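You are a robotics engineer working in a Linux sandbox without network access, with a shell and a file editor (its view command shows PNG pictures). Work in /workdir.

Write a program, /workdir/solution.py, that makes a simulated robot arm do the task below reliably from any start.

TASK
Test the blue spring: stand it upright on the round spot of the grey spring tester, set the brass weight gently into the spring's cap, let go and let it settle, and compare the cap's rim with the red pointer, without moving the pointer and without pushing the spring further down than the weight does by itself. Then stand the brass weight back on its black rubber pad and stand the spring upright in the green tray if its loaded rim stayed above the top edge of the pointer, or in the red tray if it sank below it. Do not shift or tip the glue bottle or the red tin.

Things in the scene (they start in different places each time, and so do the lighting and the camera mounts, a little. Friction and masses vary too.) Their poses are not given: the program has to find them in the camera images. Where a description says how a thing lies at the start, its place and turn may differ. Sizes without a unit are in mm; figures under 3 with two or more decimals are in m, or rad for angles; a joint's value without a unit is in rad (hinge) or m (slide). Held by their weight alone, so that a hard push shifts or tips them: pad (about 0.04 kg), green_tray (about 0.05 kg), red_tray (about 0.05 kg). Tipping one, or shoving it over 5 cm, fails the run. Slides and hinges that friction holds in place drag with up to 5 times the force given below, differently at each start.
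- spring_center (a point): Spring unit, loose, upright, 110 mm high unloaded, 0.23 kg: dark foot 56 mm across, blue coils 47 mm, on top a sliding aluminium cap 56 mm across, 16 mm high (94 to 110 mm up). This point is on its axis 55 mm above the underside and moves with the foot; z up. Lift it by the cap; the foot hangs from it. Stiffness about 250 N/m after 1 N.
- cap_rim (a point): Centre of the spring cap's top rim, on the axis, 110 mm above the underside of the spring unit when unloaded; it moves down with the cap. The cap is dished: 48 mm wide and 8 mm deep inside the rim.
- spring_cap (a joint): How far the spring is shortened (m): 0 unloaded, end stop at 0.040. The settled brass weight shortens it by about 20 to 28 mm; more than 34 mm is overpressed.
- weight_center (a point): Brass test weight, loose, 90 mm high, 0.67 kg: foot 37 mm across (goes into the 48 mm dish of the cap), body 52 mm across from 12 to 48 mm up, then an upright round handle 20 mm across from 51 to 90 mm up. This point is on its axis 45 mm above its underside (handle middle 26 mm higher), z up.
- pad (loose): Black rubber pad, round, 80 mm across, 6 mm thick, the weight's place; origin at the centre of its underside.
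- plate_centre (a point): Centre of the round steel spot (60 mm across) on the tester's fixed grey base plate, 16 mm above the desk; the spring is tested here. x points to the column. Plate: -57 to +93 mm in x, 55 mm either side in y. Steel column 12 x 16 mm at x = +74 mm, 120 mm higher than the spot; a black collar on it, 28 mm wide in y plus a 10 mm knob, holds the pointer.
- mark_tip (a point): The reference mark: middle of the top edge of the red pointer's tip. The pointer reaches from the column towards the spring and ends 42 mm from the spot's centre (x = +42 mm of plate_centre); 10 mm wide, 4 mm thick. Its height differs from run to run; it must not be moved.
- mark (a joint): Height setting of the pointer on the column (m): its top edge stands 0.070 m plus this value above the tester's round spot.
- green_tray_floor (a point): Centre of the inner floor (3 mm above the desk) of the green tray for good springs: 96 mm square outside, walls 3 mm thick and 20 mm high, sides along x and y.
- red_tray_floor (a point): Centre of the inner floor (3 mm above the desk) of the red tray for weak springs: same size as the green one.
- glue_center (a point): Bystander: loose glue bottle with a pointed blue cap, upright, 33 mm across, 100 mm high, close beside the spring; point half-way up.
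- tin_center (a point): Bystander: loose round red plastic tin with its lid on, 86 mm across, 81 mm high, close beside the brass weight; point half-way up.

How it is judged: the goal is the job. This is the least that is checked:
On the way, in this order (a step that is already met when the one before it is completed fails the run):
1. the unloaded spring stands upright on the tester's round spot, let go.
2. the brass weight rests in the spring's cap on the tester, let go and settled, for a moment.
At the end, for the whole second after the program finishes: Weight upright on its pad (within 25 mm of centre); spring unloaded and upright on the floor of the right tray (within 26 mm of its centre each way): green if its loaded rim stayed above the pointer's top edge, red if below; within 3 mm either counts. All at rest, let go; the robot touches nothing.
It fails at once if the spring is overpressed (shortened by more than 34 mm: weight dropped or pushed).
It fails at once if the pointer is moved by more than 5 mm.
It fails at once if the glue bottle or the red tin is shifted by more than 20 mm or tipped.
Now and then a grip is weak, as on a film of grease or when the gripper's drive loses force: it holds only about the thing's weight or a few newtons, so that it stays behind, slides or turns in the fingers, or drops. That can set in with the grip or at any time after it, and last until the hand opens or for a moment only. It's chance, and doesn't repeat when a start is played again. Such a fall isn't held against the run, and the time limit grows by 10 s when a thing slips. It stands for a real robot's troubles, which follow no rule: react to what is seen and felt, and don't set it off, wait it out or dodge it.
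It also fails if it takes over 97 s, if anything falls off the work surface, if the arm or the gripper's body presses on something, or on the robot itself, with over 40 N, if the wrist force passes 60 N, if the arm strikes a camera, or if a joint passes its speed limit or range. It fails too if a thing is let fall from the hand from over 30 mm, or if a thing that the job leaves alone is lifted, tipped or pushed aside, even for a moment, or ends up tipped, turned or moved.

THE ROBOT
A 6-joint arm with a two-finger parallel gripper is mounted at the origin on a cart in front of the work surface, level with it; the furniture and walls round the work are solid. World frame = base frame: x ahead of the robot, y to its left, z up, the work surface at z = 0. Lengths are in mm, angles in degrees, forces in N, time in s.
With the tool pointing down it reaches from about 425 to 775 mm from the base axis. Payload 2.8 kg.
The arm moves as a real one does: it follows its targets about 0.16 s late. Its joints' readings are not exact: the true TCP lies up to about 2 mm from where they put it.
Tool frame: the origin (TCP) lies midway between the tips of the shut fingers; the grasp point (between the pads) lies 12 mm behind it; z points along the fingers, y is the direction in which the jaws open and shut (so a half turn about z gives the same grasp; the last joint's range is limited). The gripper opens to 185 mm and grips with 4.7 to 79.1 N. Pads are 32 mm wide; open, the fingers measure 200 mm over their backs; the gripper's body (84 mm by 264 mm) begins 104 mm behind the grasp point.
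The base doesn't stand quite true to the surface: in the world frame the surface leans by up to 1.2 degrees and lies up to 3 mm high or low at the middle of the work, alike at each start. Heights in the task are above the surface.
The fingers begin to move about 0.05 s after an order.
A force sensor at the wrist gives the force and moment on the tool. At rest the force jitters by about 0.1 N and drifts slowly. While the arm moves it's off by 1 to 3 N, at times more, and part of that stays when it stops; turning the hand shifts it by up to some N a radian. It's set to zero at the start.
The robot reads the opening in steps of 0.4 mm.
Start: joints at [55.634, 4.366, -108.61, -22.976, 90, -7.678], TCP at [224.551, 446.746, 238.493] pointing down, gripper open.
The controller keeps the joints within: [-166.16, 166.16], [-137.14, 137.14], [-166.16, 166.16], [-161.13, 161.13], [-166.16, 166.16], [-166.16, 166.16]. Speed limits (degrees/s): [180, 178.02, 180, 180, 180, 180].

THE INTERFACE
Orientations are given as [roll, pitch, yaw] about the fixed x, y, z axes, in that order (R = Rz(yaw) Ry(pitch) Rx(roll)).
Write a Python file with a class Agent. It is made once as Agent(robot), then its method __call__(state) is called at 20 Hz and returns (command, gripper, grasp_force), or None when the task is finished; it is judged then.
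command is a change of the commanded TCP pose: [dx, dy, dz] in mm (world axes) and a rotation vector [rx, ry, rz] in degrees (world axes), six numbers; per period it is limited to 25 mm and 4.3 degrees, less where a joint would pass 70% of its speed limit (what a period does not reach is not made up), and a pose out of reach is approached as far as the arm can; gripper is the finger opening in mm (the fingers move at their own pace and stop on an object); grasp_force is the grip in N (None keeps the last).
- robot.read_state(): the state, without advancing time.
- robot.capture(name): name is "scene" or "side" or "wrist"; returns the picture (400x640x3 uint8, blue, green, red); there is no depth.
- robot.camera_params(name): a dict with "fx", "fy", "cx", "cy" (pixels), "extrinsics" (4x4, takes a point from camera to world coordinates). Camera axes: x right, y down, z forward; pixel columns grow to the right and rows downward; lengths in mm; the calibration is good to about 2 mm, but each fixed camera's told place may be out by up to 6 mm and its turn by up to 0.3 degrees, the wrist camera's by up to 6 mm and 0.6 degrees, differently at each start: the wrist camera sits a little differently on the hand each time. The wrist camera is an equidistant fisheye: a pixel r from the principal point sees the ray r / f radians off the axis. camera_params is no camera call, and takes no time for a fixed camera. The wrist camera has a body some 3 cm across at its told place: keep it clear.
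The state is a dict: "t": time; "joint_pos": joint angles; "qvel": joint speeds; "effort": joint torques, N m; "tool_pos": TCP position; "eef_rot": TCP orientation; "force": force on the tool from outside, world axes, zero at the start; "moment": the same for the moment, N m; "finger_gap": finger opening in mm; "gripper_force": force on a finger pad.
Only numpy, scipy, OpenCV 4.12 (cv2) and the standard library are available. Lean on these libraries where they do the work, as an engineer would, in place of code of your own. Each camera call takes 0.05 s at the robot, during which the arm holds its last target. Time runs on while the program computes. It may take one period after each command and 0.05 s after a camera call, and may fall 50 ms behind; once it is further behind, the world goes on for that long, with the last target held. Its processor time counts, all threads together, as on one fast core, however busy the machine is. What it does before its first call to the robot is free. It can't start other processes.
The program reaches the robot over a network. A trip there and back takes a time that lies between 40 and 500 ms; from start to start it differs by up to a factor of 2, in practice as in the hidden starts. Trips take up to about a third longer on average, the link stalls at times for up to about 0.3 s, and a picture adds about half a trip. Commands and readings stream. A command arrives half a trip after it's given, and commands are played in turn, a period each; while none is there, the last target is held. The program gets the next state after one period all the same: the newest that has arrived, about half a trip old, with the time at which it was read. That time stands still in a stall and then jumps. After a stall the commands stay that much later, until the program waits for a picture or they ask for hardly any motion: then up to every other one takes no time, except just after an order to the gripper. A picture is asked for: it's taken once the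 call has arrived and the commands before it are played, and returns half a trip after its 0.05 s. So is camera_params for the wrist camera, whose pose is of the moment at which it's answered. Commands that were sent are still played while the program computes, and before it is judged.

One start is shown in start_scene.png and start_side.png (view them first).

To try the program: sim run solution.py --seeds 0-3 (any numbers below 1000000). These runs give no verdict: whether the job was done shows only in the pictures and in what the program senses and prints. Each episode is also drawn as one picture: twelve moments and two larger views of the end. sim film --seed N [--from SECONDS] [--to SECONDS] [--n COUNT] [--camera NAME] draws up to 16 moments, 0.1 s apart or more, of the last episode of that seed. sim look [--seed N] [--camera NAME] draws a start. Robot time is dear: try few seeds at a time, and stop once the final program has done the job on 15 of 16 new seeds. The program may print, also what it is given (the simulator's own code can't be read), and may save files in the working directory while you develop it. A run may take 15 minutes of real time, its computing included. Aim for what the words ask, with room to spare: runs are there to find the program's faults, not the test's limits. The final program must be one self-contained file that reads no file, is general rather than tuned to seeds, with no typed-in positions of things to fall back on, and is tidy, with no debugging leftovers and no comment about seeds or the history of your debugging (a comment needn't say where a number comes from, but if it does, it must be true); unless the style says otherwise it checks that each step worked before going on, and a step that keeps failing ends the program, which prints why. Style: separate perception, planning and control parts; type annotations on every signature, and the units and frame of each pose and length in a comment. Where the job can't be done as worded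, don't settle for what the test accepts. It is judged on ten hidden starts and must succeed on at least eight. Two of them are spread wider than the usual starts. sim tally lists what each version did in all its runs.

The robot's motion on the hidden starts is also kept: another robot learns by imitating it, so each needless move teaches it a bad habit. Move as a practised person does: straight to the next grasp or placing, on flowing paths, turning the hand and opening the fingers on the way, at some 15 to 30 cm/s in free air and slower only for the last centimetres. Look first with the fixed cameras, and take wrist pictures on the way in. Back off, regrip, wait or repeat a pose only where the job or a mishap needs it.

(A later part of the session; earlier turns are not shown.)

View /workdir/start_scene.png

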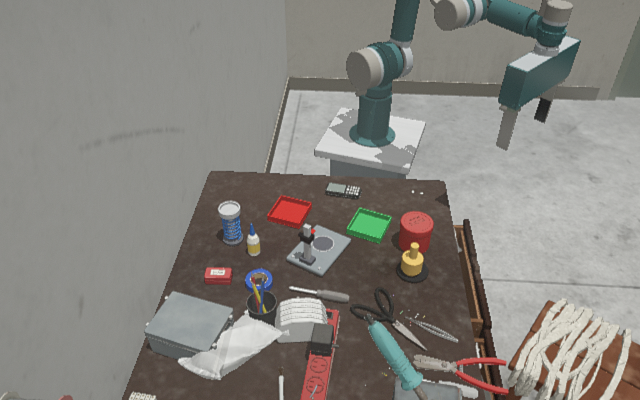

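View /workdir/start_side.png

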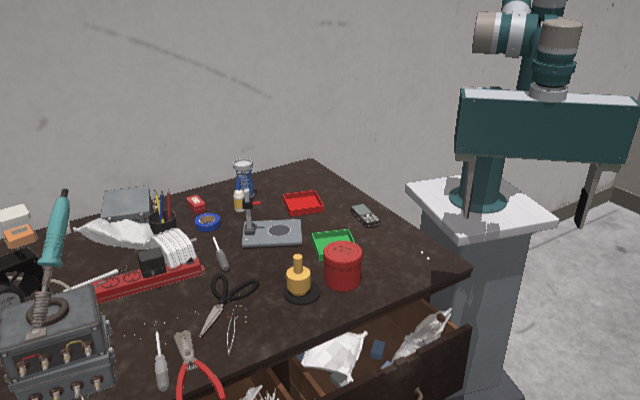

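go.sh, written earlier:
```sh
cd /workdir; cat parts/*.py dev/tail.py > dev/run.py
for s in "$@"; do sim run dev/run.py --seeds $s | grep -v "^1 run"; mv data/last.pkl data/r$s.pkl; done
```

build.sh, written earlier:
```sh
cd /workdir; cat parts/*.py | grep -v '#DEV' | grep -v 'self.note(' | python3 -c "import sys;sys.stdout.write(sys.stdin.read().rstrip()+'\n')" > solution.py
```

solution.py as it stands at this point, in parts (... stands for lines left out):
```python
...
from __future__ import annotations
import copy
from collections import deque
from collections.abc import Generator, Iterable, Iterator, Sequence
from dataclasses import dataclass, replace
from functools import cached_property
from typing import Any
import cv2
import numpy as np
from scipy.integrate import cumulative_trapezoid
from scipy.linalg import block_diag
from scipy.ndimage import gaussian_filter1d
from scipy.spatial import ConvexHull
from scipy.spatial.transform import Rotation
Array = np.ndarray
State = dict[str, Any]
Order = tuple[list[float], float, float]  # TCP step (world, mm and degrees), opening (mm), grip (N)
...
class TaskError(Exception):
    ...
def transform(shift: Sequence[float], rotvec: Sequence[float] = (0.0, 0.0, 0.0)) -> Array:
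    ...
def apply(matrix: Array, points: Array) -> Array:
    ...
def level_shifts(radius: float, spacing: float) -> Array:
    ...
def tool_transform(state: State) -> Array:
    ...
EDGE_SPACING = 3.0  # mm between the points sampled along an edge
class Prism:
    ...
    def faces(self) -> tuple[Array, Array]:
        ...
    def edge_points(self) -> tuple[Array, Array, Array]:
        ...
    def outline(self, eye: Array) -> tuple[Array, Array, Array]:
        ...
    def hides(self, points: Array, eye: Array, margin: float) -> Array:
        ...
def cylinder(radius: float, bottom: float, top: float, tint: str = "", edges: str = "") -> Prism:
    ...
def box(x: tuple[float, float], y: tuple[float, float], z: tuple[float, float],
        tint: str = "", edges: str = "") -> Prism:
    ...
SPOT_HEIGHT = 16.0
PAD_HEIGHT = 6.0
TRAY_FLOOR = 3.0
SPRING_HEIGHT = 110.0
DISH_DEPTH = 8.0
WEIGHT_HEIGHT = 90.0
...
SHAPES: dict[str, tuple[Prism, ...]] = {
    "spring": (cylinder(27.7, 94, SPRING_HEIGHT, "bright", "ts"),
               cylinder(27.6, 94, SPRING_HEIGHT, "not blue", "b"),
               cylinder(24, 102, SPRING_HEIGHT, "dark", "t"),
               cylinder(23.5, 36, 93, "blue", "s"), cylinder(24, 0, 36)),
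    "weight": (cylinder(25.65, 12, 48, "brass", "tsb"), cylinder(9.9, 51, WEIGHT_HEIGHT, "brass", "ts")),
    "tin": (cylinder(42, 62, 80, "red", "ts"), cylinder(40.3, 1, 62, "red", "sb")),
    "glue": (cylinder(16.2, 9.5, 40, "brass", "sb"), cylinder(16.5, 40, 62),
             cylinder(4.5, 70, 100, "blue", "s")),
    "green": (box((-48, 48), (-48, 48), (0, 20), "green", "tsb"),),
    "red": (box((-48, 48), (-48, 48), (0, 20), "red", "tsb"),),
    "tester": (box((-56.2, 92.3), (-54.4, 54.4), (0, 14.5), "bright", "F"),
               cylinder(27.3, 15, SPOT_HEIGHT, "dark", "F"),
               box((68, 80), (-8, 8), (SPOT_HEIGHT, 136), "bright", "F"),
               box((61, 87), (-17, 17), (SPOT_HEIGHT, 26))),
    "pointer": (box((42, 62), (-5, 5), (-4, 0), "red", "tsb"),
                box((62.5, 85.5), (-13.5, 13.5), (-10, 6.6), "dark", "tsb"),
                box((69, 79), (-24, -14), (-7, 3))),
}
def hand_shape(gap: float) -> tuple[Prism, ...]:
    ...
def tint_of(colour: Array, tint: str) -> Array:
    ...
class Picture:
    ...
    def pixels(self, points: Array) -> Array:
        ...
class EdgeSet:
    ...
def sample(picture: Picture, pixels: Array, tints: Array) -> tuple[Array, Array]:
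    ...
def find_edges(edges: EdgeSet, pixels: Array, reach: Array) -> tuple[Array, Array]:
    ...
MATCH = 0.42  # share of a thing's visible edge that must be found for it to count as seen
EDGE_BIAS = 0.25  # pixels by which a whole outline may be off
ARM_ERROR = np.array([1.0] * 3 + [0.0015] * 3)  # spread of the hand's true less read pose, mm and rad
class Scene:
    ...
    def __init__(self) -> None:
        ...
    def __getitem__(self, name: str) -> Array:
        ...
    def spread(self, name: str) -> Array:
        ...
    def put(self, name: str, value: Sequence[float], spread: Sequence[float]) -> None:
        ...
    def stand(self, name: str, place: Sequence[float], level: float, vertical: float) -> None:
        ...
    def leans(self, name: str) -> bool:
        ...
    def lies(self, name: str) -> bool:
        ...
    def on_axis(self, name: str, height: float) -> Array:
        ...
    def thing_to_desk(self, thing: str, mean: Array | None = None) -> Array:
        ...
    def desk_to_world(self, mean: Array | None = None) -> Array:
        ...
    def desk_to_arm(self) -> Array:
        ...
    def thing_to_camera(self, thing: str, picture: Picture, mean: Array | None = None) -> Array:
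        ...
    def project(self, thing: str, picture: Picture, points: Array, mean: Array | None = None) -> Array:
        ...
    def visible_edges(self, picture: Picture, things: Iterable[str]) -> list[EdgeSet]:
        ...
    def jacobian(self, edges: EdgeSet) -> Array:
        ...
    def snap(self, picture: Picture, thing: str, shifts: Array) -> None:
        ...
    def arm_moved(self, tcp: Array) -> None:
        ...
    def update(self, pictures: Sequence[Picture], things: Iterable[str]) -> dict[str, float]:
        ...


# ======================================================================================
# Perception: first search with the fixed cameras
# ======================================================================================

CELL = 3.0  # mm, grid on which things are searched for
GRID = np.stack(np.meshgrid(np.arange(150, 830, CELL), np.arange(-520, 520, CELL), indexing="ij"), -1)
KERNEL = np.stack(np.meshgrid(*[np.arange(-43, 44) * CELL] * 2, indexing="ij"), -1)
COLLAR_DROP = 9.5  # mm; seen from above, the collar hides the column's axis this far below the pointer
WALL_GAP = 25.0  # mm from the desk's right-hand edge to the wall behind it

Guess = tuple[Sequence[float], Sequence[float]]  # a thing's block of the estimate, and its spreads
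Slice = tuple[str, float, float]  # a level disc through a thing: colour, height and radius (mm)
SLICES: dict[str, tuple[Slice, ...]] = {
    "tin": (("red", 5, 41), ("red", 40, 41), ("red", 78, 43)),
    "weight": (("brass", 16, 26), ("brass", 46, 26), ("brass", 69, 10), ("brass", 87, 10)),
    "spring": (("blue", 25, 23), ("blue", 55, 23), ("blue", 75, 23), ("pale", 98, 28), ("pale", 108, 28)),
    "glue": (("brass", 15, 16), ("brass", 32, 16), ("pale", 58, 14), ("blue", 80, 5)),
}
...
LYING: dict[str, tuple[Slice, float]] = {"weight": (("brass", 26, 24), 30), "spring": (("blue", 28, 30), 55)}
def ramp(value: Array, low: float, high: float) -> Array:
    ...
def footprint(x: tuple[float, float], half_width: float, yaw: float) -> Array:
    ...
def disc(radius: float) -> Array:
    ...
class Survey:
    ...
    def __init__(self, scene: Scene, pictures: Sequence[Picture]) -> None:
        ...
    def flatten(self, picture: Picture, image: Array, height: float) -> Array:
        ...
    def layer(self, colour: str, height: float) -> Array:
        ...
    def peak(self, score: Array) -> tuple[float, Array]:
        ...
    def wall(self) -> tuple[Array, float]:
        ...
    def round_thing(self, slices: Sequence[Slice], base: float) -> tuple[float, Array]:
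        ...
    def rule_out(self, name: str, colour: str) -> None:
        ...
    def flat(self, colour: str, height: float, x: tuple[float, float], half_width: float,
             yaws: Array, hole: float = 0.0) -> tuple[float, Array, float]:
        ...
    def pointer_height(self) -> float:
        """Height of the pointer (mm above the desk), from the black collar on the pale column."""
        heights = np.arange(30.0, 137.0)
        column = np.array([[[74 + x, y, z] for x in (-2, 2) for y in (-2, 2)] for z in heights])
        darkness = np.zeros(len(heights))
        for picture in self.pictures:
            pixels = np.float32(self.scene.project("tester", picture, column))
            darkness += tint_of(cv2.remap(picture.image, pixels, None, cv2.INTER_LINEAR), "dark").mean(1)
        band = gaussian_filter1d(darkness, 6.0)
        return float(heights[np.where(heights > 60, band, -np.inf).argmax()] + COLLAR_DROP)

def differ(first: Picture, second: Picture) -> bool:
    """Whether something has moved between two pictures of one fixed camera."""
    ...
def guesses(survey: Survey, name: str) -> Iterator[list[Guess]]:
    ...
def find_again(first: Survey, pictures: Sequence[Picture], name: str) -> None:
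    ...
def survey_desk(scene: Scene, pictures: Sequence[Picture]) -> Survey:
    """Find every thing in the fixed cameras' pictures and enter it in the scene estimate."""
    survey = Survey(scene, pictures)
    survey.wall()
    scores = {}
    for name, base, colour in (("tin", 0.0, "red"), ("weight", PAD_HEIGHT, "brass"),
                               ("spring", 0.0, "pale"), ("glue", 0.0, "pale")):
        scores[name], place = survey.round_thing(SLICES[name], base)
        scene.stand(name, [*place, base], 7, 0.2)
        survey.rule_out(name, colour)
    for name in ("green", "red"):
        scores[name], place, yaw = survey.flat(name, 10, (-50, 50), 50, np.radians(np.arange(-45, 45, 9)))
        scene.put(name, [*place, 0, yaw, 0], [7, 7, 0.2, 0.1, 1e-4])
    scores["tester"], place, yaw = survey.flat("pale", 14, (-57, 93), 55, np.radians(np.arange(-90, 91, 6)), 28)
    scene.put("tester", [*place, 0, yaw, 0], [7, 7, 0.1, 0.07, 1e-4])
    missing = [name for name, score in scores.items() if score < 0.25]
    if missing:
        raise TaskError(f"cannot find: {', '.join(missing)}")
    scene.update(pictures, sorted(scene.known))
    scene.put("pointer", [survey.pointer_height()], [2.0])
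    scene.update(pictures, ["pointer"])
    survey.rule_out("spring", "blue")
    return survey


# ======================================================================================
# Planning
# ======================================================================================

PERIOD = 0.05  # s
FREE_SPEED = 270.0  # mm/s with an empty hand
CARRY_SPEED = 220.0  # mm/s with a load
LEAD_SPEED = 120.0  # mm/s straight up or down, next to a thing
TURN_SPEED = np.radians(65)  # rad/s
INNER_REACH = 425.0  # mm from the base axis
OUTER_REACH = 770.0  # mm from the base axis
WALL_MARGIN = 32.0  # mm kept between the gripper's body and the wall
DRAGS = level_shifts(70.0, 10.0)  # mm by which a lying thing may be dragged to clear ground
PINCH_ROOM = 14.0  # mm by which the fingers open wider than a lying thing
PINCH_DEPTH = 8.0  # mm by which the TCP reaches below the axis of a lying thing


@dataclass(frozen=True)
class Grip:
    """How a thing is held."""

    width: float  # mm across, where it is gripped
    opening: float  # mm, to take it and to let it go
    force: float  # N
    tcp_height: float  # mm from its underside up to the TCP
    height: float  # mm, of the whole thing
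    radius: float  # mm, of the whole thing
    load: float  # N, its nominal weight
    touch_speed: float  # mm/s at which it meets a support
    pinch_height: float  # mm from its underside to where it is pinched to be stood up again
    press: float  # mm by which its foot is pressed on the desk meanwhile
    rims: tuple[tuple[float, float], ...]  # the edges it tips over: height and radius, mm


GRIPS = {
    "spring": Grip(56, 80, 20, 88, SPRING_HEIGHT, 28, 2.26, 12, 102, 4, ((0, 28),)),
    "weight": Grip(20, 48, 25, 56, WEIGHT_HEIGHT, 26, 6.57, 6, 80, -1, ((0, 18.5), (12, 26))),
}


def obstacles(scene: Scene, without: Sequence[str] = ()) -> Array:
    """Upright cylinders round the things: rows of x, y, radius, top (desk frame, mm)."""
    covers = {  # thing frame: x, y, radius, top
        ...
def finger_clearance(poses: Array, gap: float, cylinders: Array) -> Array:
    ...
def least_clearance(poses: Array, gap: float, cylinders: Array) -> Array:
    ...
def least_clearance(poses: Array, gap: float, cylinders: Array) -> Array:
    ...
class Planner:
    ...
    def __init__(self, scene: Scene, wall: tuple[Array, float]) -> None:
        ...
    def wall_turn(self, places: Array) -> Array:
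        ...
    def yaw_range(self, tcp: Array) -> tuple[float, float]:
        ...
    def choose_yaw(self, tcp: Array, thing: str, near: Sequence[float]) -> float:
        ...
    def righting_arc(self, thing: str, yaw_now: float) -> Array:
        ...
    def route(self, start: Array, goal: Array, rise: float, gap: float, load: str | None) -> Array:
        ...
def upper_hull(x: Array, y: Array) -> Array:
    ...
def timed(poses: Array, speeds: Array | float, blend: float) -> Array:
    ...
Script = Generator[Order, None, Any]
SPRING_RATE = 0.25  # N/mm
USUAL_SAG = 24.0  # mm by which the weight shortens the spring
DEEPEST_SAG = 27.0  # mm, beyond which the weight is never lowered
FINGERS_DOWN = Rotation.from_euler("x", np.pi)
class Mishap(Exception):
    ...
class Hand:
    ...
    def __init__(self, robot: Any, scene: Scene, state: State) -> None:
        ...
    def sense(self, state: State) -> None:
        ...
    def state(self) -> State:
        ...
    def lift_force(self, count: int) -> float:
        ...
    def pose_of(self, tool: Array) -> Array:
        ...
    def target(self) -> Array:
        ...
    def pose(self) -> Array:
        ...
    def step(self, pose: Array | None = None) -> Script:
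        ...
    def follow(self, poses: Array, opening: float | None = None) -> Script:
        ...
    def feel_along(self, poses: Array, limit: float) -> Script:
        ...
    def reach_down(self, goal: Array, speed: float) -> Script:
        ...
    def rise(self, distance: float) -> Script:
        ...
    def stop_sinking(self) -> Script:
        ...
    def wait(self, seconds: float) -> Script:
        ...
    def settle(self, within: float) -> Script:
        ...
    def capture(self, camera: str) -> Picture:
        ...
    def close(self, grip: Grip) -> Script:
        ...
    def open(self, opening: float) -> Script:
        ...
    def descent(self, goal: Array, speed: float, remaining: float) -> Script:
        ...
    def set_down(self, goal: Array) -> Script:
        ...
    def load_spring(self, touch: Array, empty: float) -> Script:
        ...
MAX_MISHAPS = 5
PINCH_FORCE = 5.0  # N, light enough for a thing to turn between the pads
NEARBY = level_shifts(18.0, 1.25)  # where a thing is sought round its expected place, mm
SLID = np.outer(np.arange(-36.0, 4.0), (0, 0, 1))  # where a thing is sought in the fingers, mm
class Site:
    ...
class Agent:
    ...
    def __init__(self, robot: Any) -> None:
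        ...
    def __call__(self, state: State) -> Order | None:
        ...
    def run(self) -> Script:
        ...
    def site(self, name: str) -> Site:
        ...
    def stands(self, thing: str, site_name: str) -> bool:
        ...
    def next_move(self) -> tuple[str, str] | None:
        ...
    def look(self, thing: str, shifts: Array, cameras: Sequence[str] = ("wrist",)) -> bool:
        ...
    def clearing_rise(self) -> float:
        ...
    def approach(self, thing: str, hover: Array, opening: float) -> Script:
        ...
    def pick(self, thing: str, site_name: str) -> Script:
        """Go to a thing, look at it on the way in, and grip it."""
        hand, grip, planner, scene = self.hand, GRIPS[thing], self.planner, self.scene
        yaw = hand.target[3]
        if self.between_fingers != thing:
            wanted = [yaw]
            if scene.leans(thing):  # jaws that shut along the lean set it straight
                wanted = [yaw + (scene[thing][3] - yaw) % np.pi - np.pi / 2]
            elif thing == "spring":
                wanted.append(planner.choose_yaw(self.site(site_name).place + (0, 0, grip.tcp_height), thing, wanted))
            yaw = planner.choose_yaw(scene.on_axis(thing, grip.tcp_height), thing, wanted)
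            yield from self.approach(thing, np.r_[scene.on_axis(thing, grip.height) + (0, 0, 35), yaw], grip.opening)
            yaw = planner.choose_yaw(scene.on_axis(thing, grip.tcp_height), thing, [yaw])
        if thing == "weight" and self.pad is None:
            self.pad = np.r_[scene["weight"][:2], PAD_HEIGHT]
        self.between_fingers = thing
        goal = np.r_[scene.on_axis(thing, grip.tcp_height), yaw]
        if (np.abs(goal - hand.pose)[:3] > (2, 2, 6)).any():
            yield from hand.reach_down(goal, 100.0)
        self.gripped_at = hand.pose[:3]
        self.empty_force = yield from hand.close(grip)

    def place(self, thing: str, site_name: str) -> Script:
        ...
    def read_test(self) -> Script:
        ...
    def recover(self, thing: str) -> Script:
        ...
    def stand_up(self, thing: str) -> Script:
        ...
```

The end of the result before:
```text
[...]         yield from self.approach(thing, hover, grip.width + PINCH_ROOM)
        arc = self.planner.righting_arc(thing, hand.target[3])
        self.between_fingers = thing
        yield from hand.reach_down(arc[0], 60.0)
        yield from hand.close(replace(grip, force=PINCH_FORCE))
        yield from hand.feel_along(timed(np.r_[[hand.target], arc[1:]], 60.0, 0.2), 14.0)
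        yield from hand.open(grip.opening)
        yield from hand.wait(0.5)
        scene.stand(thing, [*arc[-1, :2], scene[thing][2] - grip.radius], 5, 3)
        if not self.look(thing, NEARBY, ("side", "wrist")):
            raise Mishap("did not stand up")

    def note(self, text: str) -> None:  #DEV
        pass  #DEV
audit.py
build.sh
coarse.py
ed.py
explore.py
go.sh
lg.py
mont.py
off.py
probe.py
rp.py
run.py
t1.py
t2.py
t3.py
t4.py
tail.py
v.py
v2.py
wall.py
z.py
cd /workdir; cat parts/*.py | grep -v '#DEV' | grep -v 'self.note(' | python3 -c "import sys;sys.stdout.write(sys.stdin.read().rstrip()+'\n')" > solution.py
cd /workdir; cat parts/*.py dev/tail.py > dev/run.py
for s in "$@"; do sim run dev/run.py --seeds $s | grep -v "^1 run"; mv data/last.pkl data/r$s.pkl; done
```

```bash
cd /workdir/dev; python3 - <<'E'
from ed import F
f=F('b_perc.py')
f.rep("COLLAR_DROP)\n\ndef differ","COLLAR_DROP)\n\n\ndef differ")
f.rep("GRID = np.stack(","# Cell centres (x, y; mm): of the search grid in the desk frame, and of a kernel about its middle.\nGRID = np.stack(")
f=F('c_plan.py')
f.rep('''    "spring": Grip(56, 80, 20, 88, SPRING_HEIGHT, 28, 2.26, 12, 102, 4, ((0, 28),)),
    "weight": Grip(20, 48, 25, 56, WEIGHT_HEIGHT, 26, 6.57, 6, 80, -1, ((0, 18.5), (12, 26))),
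''','''    "spring": Grip(width=56, opening=80, force=20, tcp_height=88, height=SPRING_HEIGHT, radius=28,
                   load=2.26, touch_speed=12, pinch_height=102, press=4, rims=((0, 28),)),
    "weight": Grip(width=20, opening=48, force=25, tcp_height=56, height=WEIGHT_HEIGHT, radius=26,
                   load=6.57, touch_speed=6, pinch_height=80, press=-1, rims=((0, 18.5), (12, 26))),
''')
f=F('d_ctrl.py')
f.rep('''                wanted.append(planner.choose_yaw(self.site(site_name).place + (0, 0, grip.tcp_height), thing, wanted))
''','''                release = self.site(site_name).place + (0, 0, grip.tcp_height)
                wanted.append(planner.choose_yaw(release, thing, wanted))
''')
f.rep('''            yield from self.approach(thing, np.r_[scene.on_axis(thing, grip.height) + (0, 0, 35), yaw], grip.opening)
''','''            hover = np.r_[scene.on_axis(thing, grip.height) + (0, 0, 35), yaw]
            yield from self.approach(thing, hover, grip.opening)
''')
E
cd ..; cat dev/ed.py; bash dev/build.sh; python3 -m py_compile solution.py; grep -n "DEV\|note\|DEBUG\|seed" solution.py; awk 'length>115' solution.py; grep -n "release = " solution.py; sed -n 325,435p solution.py; python3 -m pyflakes solution.py
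```

```bash
cd /workdir; echo "[2,28,5,1]" > dev/drop.json; bash dev/go.sh 7; rm dev/drop.json
```

```text
class F:
    def __init__(s,p): s.p='/workdir/parts/'+p;s.s=open(s.p).read()
    def rep(s,a,b):
        assert s.s.count(a)==1,(s.s.count(a),a)
        s.s=s.s.replace(a,b);s.w()
    def span(s,a,b,new):
        i=s.s.index(a);j=s.s.index(b,i) if b else len(s.s);s.s=s.s[:i]+new+s.s[j:];s.w()
    def w(s): open(s.p,'w').write(s.s)
1242:                release = self.site(site_name).place + (0, 0, grip.tcp_height)
        """The point (desk frame, mm) on a thing's axis so many mm from its underside."""
        return apply(self.thing_to_desk(name), np.array([0.0, 0.0, height]))

    def thing_to_desk(self, thing: str, mean: Array | None = None) -> Array:
        """Transform from a thing's frame to the desk frame."""
        mean = self.mean if mean is None else mean
        x, y, z, yaw, tilt = mean[self.blocks["tester" if thing == "pointer" else thing]]
        if thing == "pointer":
            z = mean[self.blocks["pointer"]][0]
        return transform((x, y, z), (0, 0, yaw)) @ transform((0, 0, 0), (0, tilt, 0))

    def desk_to_world(self, mean: Array | None = None) -> Array:
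        """Desk-to-world transform; the desk leans about a point in the middle of the reach."""
        lean_x, lean_y, height = (self.mean if mean is None else mean)[self.blocks["desk"]]
        matrix = transform((0, 0, height), (lean_x, lean_y, 0))
        middle = np.array([600.0, 0.0, 0.0])
        matrix[:3, 3] += middle - matrix[:3, :3] @ middle
        return matrix

    def desk_to_arm(self) -> Array:
        """Transform from the desk frame to the world frame as the joints read it."""
        return transform(-self["arm"][:3]) @ self.desk_to_world()

    def thing_to_camera(self, thing: str, picture: Picture, mean: Array | None = None) -> Array:
        """Transform into a picture's camera frame from that of a thing, the "desk" or the "hand"."""
        mean = self.mean if mean is None else mean
        error = mean[self.blocks[picture.camera]]
        camera = picture.mount @ transform(error[:3], error[3:])
        arm = mean[self.blocks["arm"]]
        tool = transform(arm[:3], arm[3:]) @ picture.tool
        tool[:3, 3] = picture.tool[:3, 3] + arm[:3]
        if picture.camera == "wrist":
            camera = tool @ camera
        if thing == "hand":
            return np.linalg.solve(camera, tool)
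        to_camera = np.linalg.solve(camera, self.desk_to_world(mean))
        return to_camera if thing == "desk" else to_camera @ self.thing_to_desk(thing, mean)

    def project(self, thing: str, picture: Picture, points: Array, mean: Array | None = None) -> Array:
        """Pixels of points given in a thing's frame (mm)."""
        return picture.pixels(apply(self.thing_to_camera(thing, picture, mean), points))

    def visible_edges(self, picture: Picture, things: Iterable[str]) -> list[EdgeSet]:
        """The edges of `things` that lie in the picture and that nothing known hides."""
        shapes = {name: SHAPES[name] for name in sorted(self.known)} | {"hand": hand_shape(picture.gap)}
        to_camera = {name: self.thing_to_camera(name, picture) for name in shapes}
        from_camera = {name: np.linalg.inv(matrix) for name, matrix in to_camera.items()}
        found = [(name, part, *part.outline(from_camera[name][:3, 3]))
                 for name in things for part in shapes[name] if part.edges]
        seen_from = np.concatenate([apply(to_camera[name], points) for name, _, points, _, _ in found])
        counts = [len(item[2]) for item in found]
        owner = np.repeat([item[0] for item in found], counts)
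        tints = np.repeat([item[1].tint for item in found], counts)
        pixels = picture.pixels(seen_from)
        size = picture.image.shape[1::-1]
        visible = ((pixels > 4) & (pixels < np.subtract(size, 5))).all(1)
        for name, parts in shapes.items():
            local, eye = apply(from_camera[name], seen_from), from_camera[name][:3, 3]
            rays = (local - eye) / np.linalg.norm(local - eye, axis=1)[:, None]
            for part in parts:
                centre = np.r_[part.corners.mean(0), (part.bottom + part.top) / 2]
                radius = np.linalg.norm(np.r_[part.corners[0], part.top] - centre) + 3
                near = np.linalg.norm(np.cross(rays, centre - eye), axis=1) < radius
                for test, margin in ((owner == name, -0.7), (owner != name, 1.5)):
                    test = np.flatnonzero(test & near & visible)
                    if len(test):
                        visible[test] = ~part.hides(local[test], eye, margin)
                test = np.flatnonzero((owner == name) & (tints == part.tint) & near & visible)
                if len(test):  # an edge with the same colour behind it does not show
                    visible[test] = ~part.hides(local[test], local[test] + 300 * rays[test], -0.7)
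        points, directions, outward = (np.concatenate([item[i] for item in found]) for i in (2, 3, 4))
        sets = []
        for name in things:
            mine = visible & (owner == name)
            if mine.sum() >= 6:
                along, out = (picture.pixels(apply(to_camera[name], points[mine] + 0.1 * v[mine]))
                              - pixels[mine] for v in (directions, outward))
                normals = along[:, ::-1] * (1, -1) / (np.linalg.norm(along, axis=1)[:, None] + 1e-12)
                normals *= np.sign((normals * out).sum(1))[:, None]
                sets.append(EdgeSet(picture, name, points[mine], normals, tints[mine]))
        return sets

    def jacobian(self, edges: EdgeSet) -> Array:
        """How far (pixels) each edge point moves along its normal per unit of each unknown."""
        picture, thing = edges.picture, edges.thing
        names = [picture.camera]
        if thing != "hand":
            names += ["desk", thing] + ["tester"] * (thing == "pointer") + ["arm"] * (picture.camera == "wrist")
        base = self.project(thing, picture, edges.points)
        result = np.zeros((len(base), len(self.mean)))
        for index in np.concatenate([self.blocks[name] for name in names]):
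            nudged = self.mean.copy()
            nudged[index] += 1e-4
            moved = self.project(thing, picture, edges.points, nudged) - base
            result[:, index] = (moved * edges.normals).sum(1) / 1e-4
        return result

    def snap(self, picture: Picture, thing: str, shifts: Array) -> None:
        """Restart a thing at the one of `shifts` (n, 3; desk axes, mm) where its outline fits best."""
        for edges in self.visible_edges(picture, [thing]):
            points = apply(self.thing_to_desk(thing), edges.points) + shifts[:, None]
            pixels = self.project("desk", picture, points)
            inner, outer = (sample(picture, pixels + side * edges.normals, edges.tints[None])[1]
                            for side in (-1.2, 1.2))
            best = shifts[(inner - outer).clip(-0.05, 0.2).sum(1).argmax()]
            self.put(thing, self[thing] + np.r_[best, 0, 0], [2.5, 2.5, *self.spread(thing)[2:]])

    def arm_moved(self, tcp: Array) -> None:
        """Forget part of the arm's error, the more the further the TCP (world, mm) has gone."""
        distance = 0.0 if self.last_tcp is None else np.linalg.norm(tcp - self.last_tcp)
        self.last_tcp = tcp
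```

```text
seed 7: ran (48.39 s, 2.83 s of it while the program computed)
  peaks (forces smoothed over 0.04 s; joint_speed as a share of its limit): {'wrist_N': 8.83, 'joint_speed': 0.4}
  printed:
    3.65 look spring 0.84 [653.61 279.84   0.    -0.    -0.  ] yaw=62
    7.58 look spring 0.81 [494.22  35.54  43.15  -0.    -0.  ] yaw=26
    7.58 hover spot hang=[ 0.    0.   89.27] measured=[ 0.41  0.01 90.43]
    8.68 down spot dz=-0.30 force=-0.34
    9.20 look spring 0.80 [493.05  33.89  15.86  -0.    -0.  ] yaw=26
    11.72 look weight 1.00 [ 629.91 -263.85    6.01   -0.      0.  ] yaw=88
    FORCED DROP 14.625 [ 597.95 -196.98  175.54    1.53]
    15.1 s: the weight slipped out of the fingers
    find weight 0.23711340206185566 [563.3  -83.45   5.82   0.    -0.  ]
    find weight 0.902127659574468 [ 572.41 -111.21   26.11    2.34    1.57]
    find spring 0.8406593406593407 [492.26  33.66  16.43   0.     0.  ]
    19.82 look weight 0.85 [ 572.16 -110.93   25.82    2.34    1.57] yaw=131
    25.45 look weight 0.94 [ 577.84 -118.22   -0.58    0.      0.  ] yaw=131
    28.81 look weight 1.00 [492.39  32.59 153.54   0.    -0.  ] yaw=131
    28.81 hover cap hang=[ 0.    0.   55.89] measured=[-0.85  0.92 57.44]
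    30.64 down cap dz=-22.79 force=-0.63
    32.27 test s=0.70 w=0.99 p=0.97 rim=101.23 by_weight=100.45 pointer=[96.45] off=[ 0.11 -0.01]
    The loaded rim stands +4.5 mm from the pointer's top edge: green tray
    35.78 look weight 1.00 [ 629.97 -262.61   40.8     0.     -0.  ] yaw=121
    35.78 hover pad hang=[ 0.   0.  57.7] measured=[ 0.33 -0.6  57.43]
    37.53 down pad dz=-1.41 force=-0.66
    38.10 look weight 1.00 [ 629.69 -264.36    5.96   -0.     -0.  ] yaw=120
    40.62 look spring 0.73 [492.16  33.37  15.98  -0.    -0.  ] yaw=137
    44.23 look spring 0.89 [ 434.3  -141.78   48.3     0.     -0.  ] yaw=125
    44.23 hover green hang=[ 0.    0.   88.52] measured=[ 0.26 -1.04 88.46]
    45.52 down green dz=-0.23 force=-0.10
    46.04 look spring 0.92 [ 433.4  -142.62    2.98    0.      0.  ] yaw=125
    Done: the weight is on its pad and the spring in the green tray
    desk [ 1.    0.29 -1.33] cam [ 1.65 -0.64  0.2   0.42 -0.16  0.41]
seed 7 drawn, picture: /workdir/pics/film_67_7.png
```

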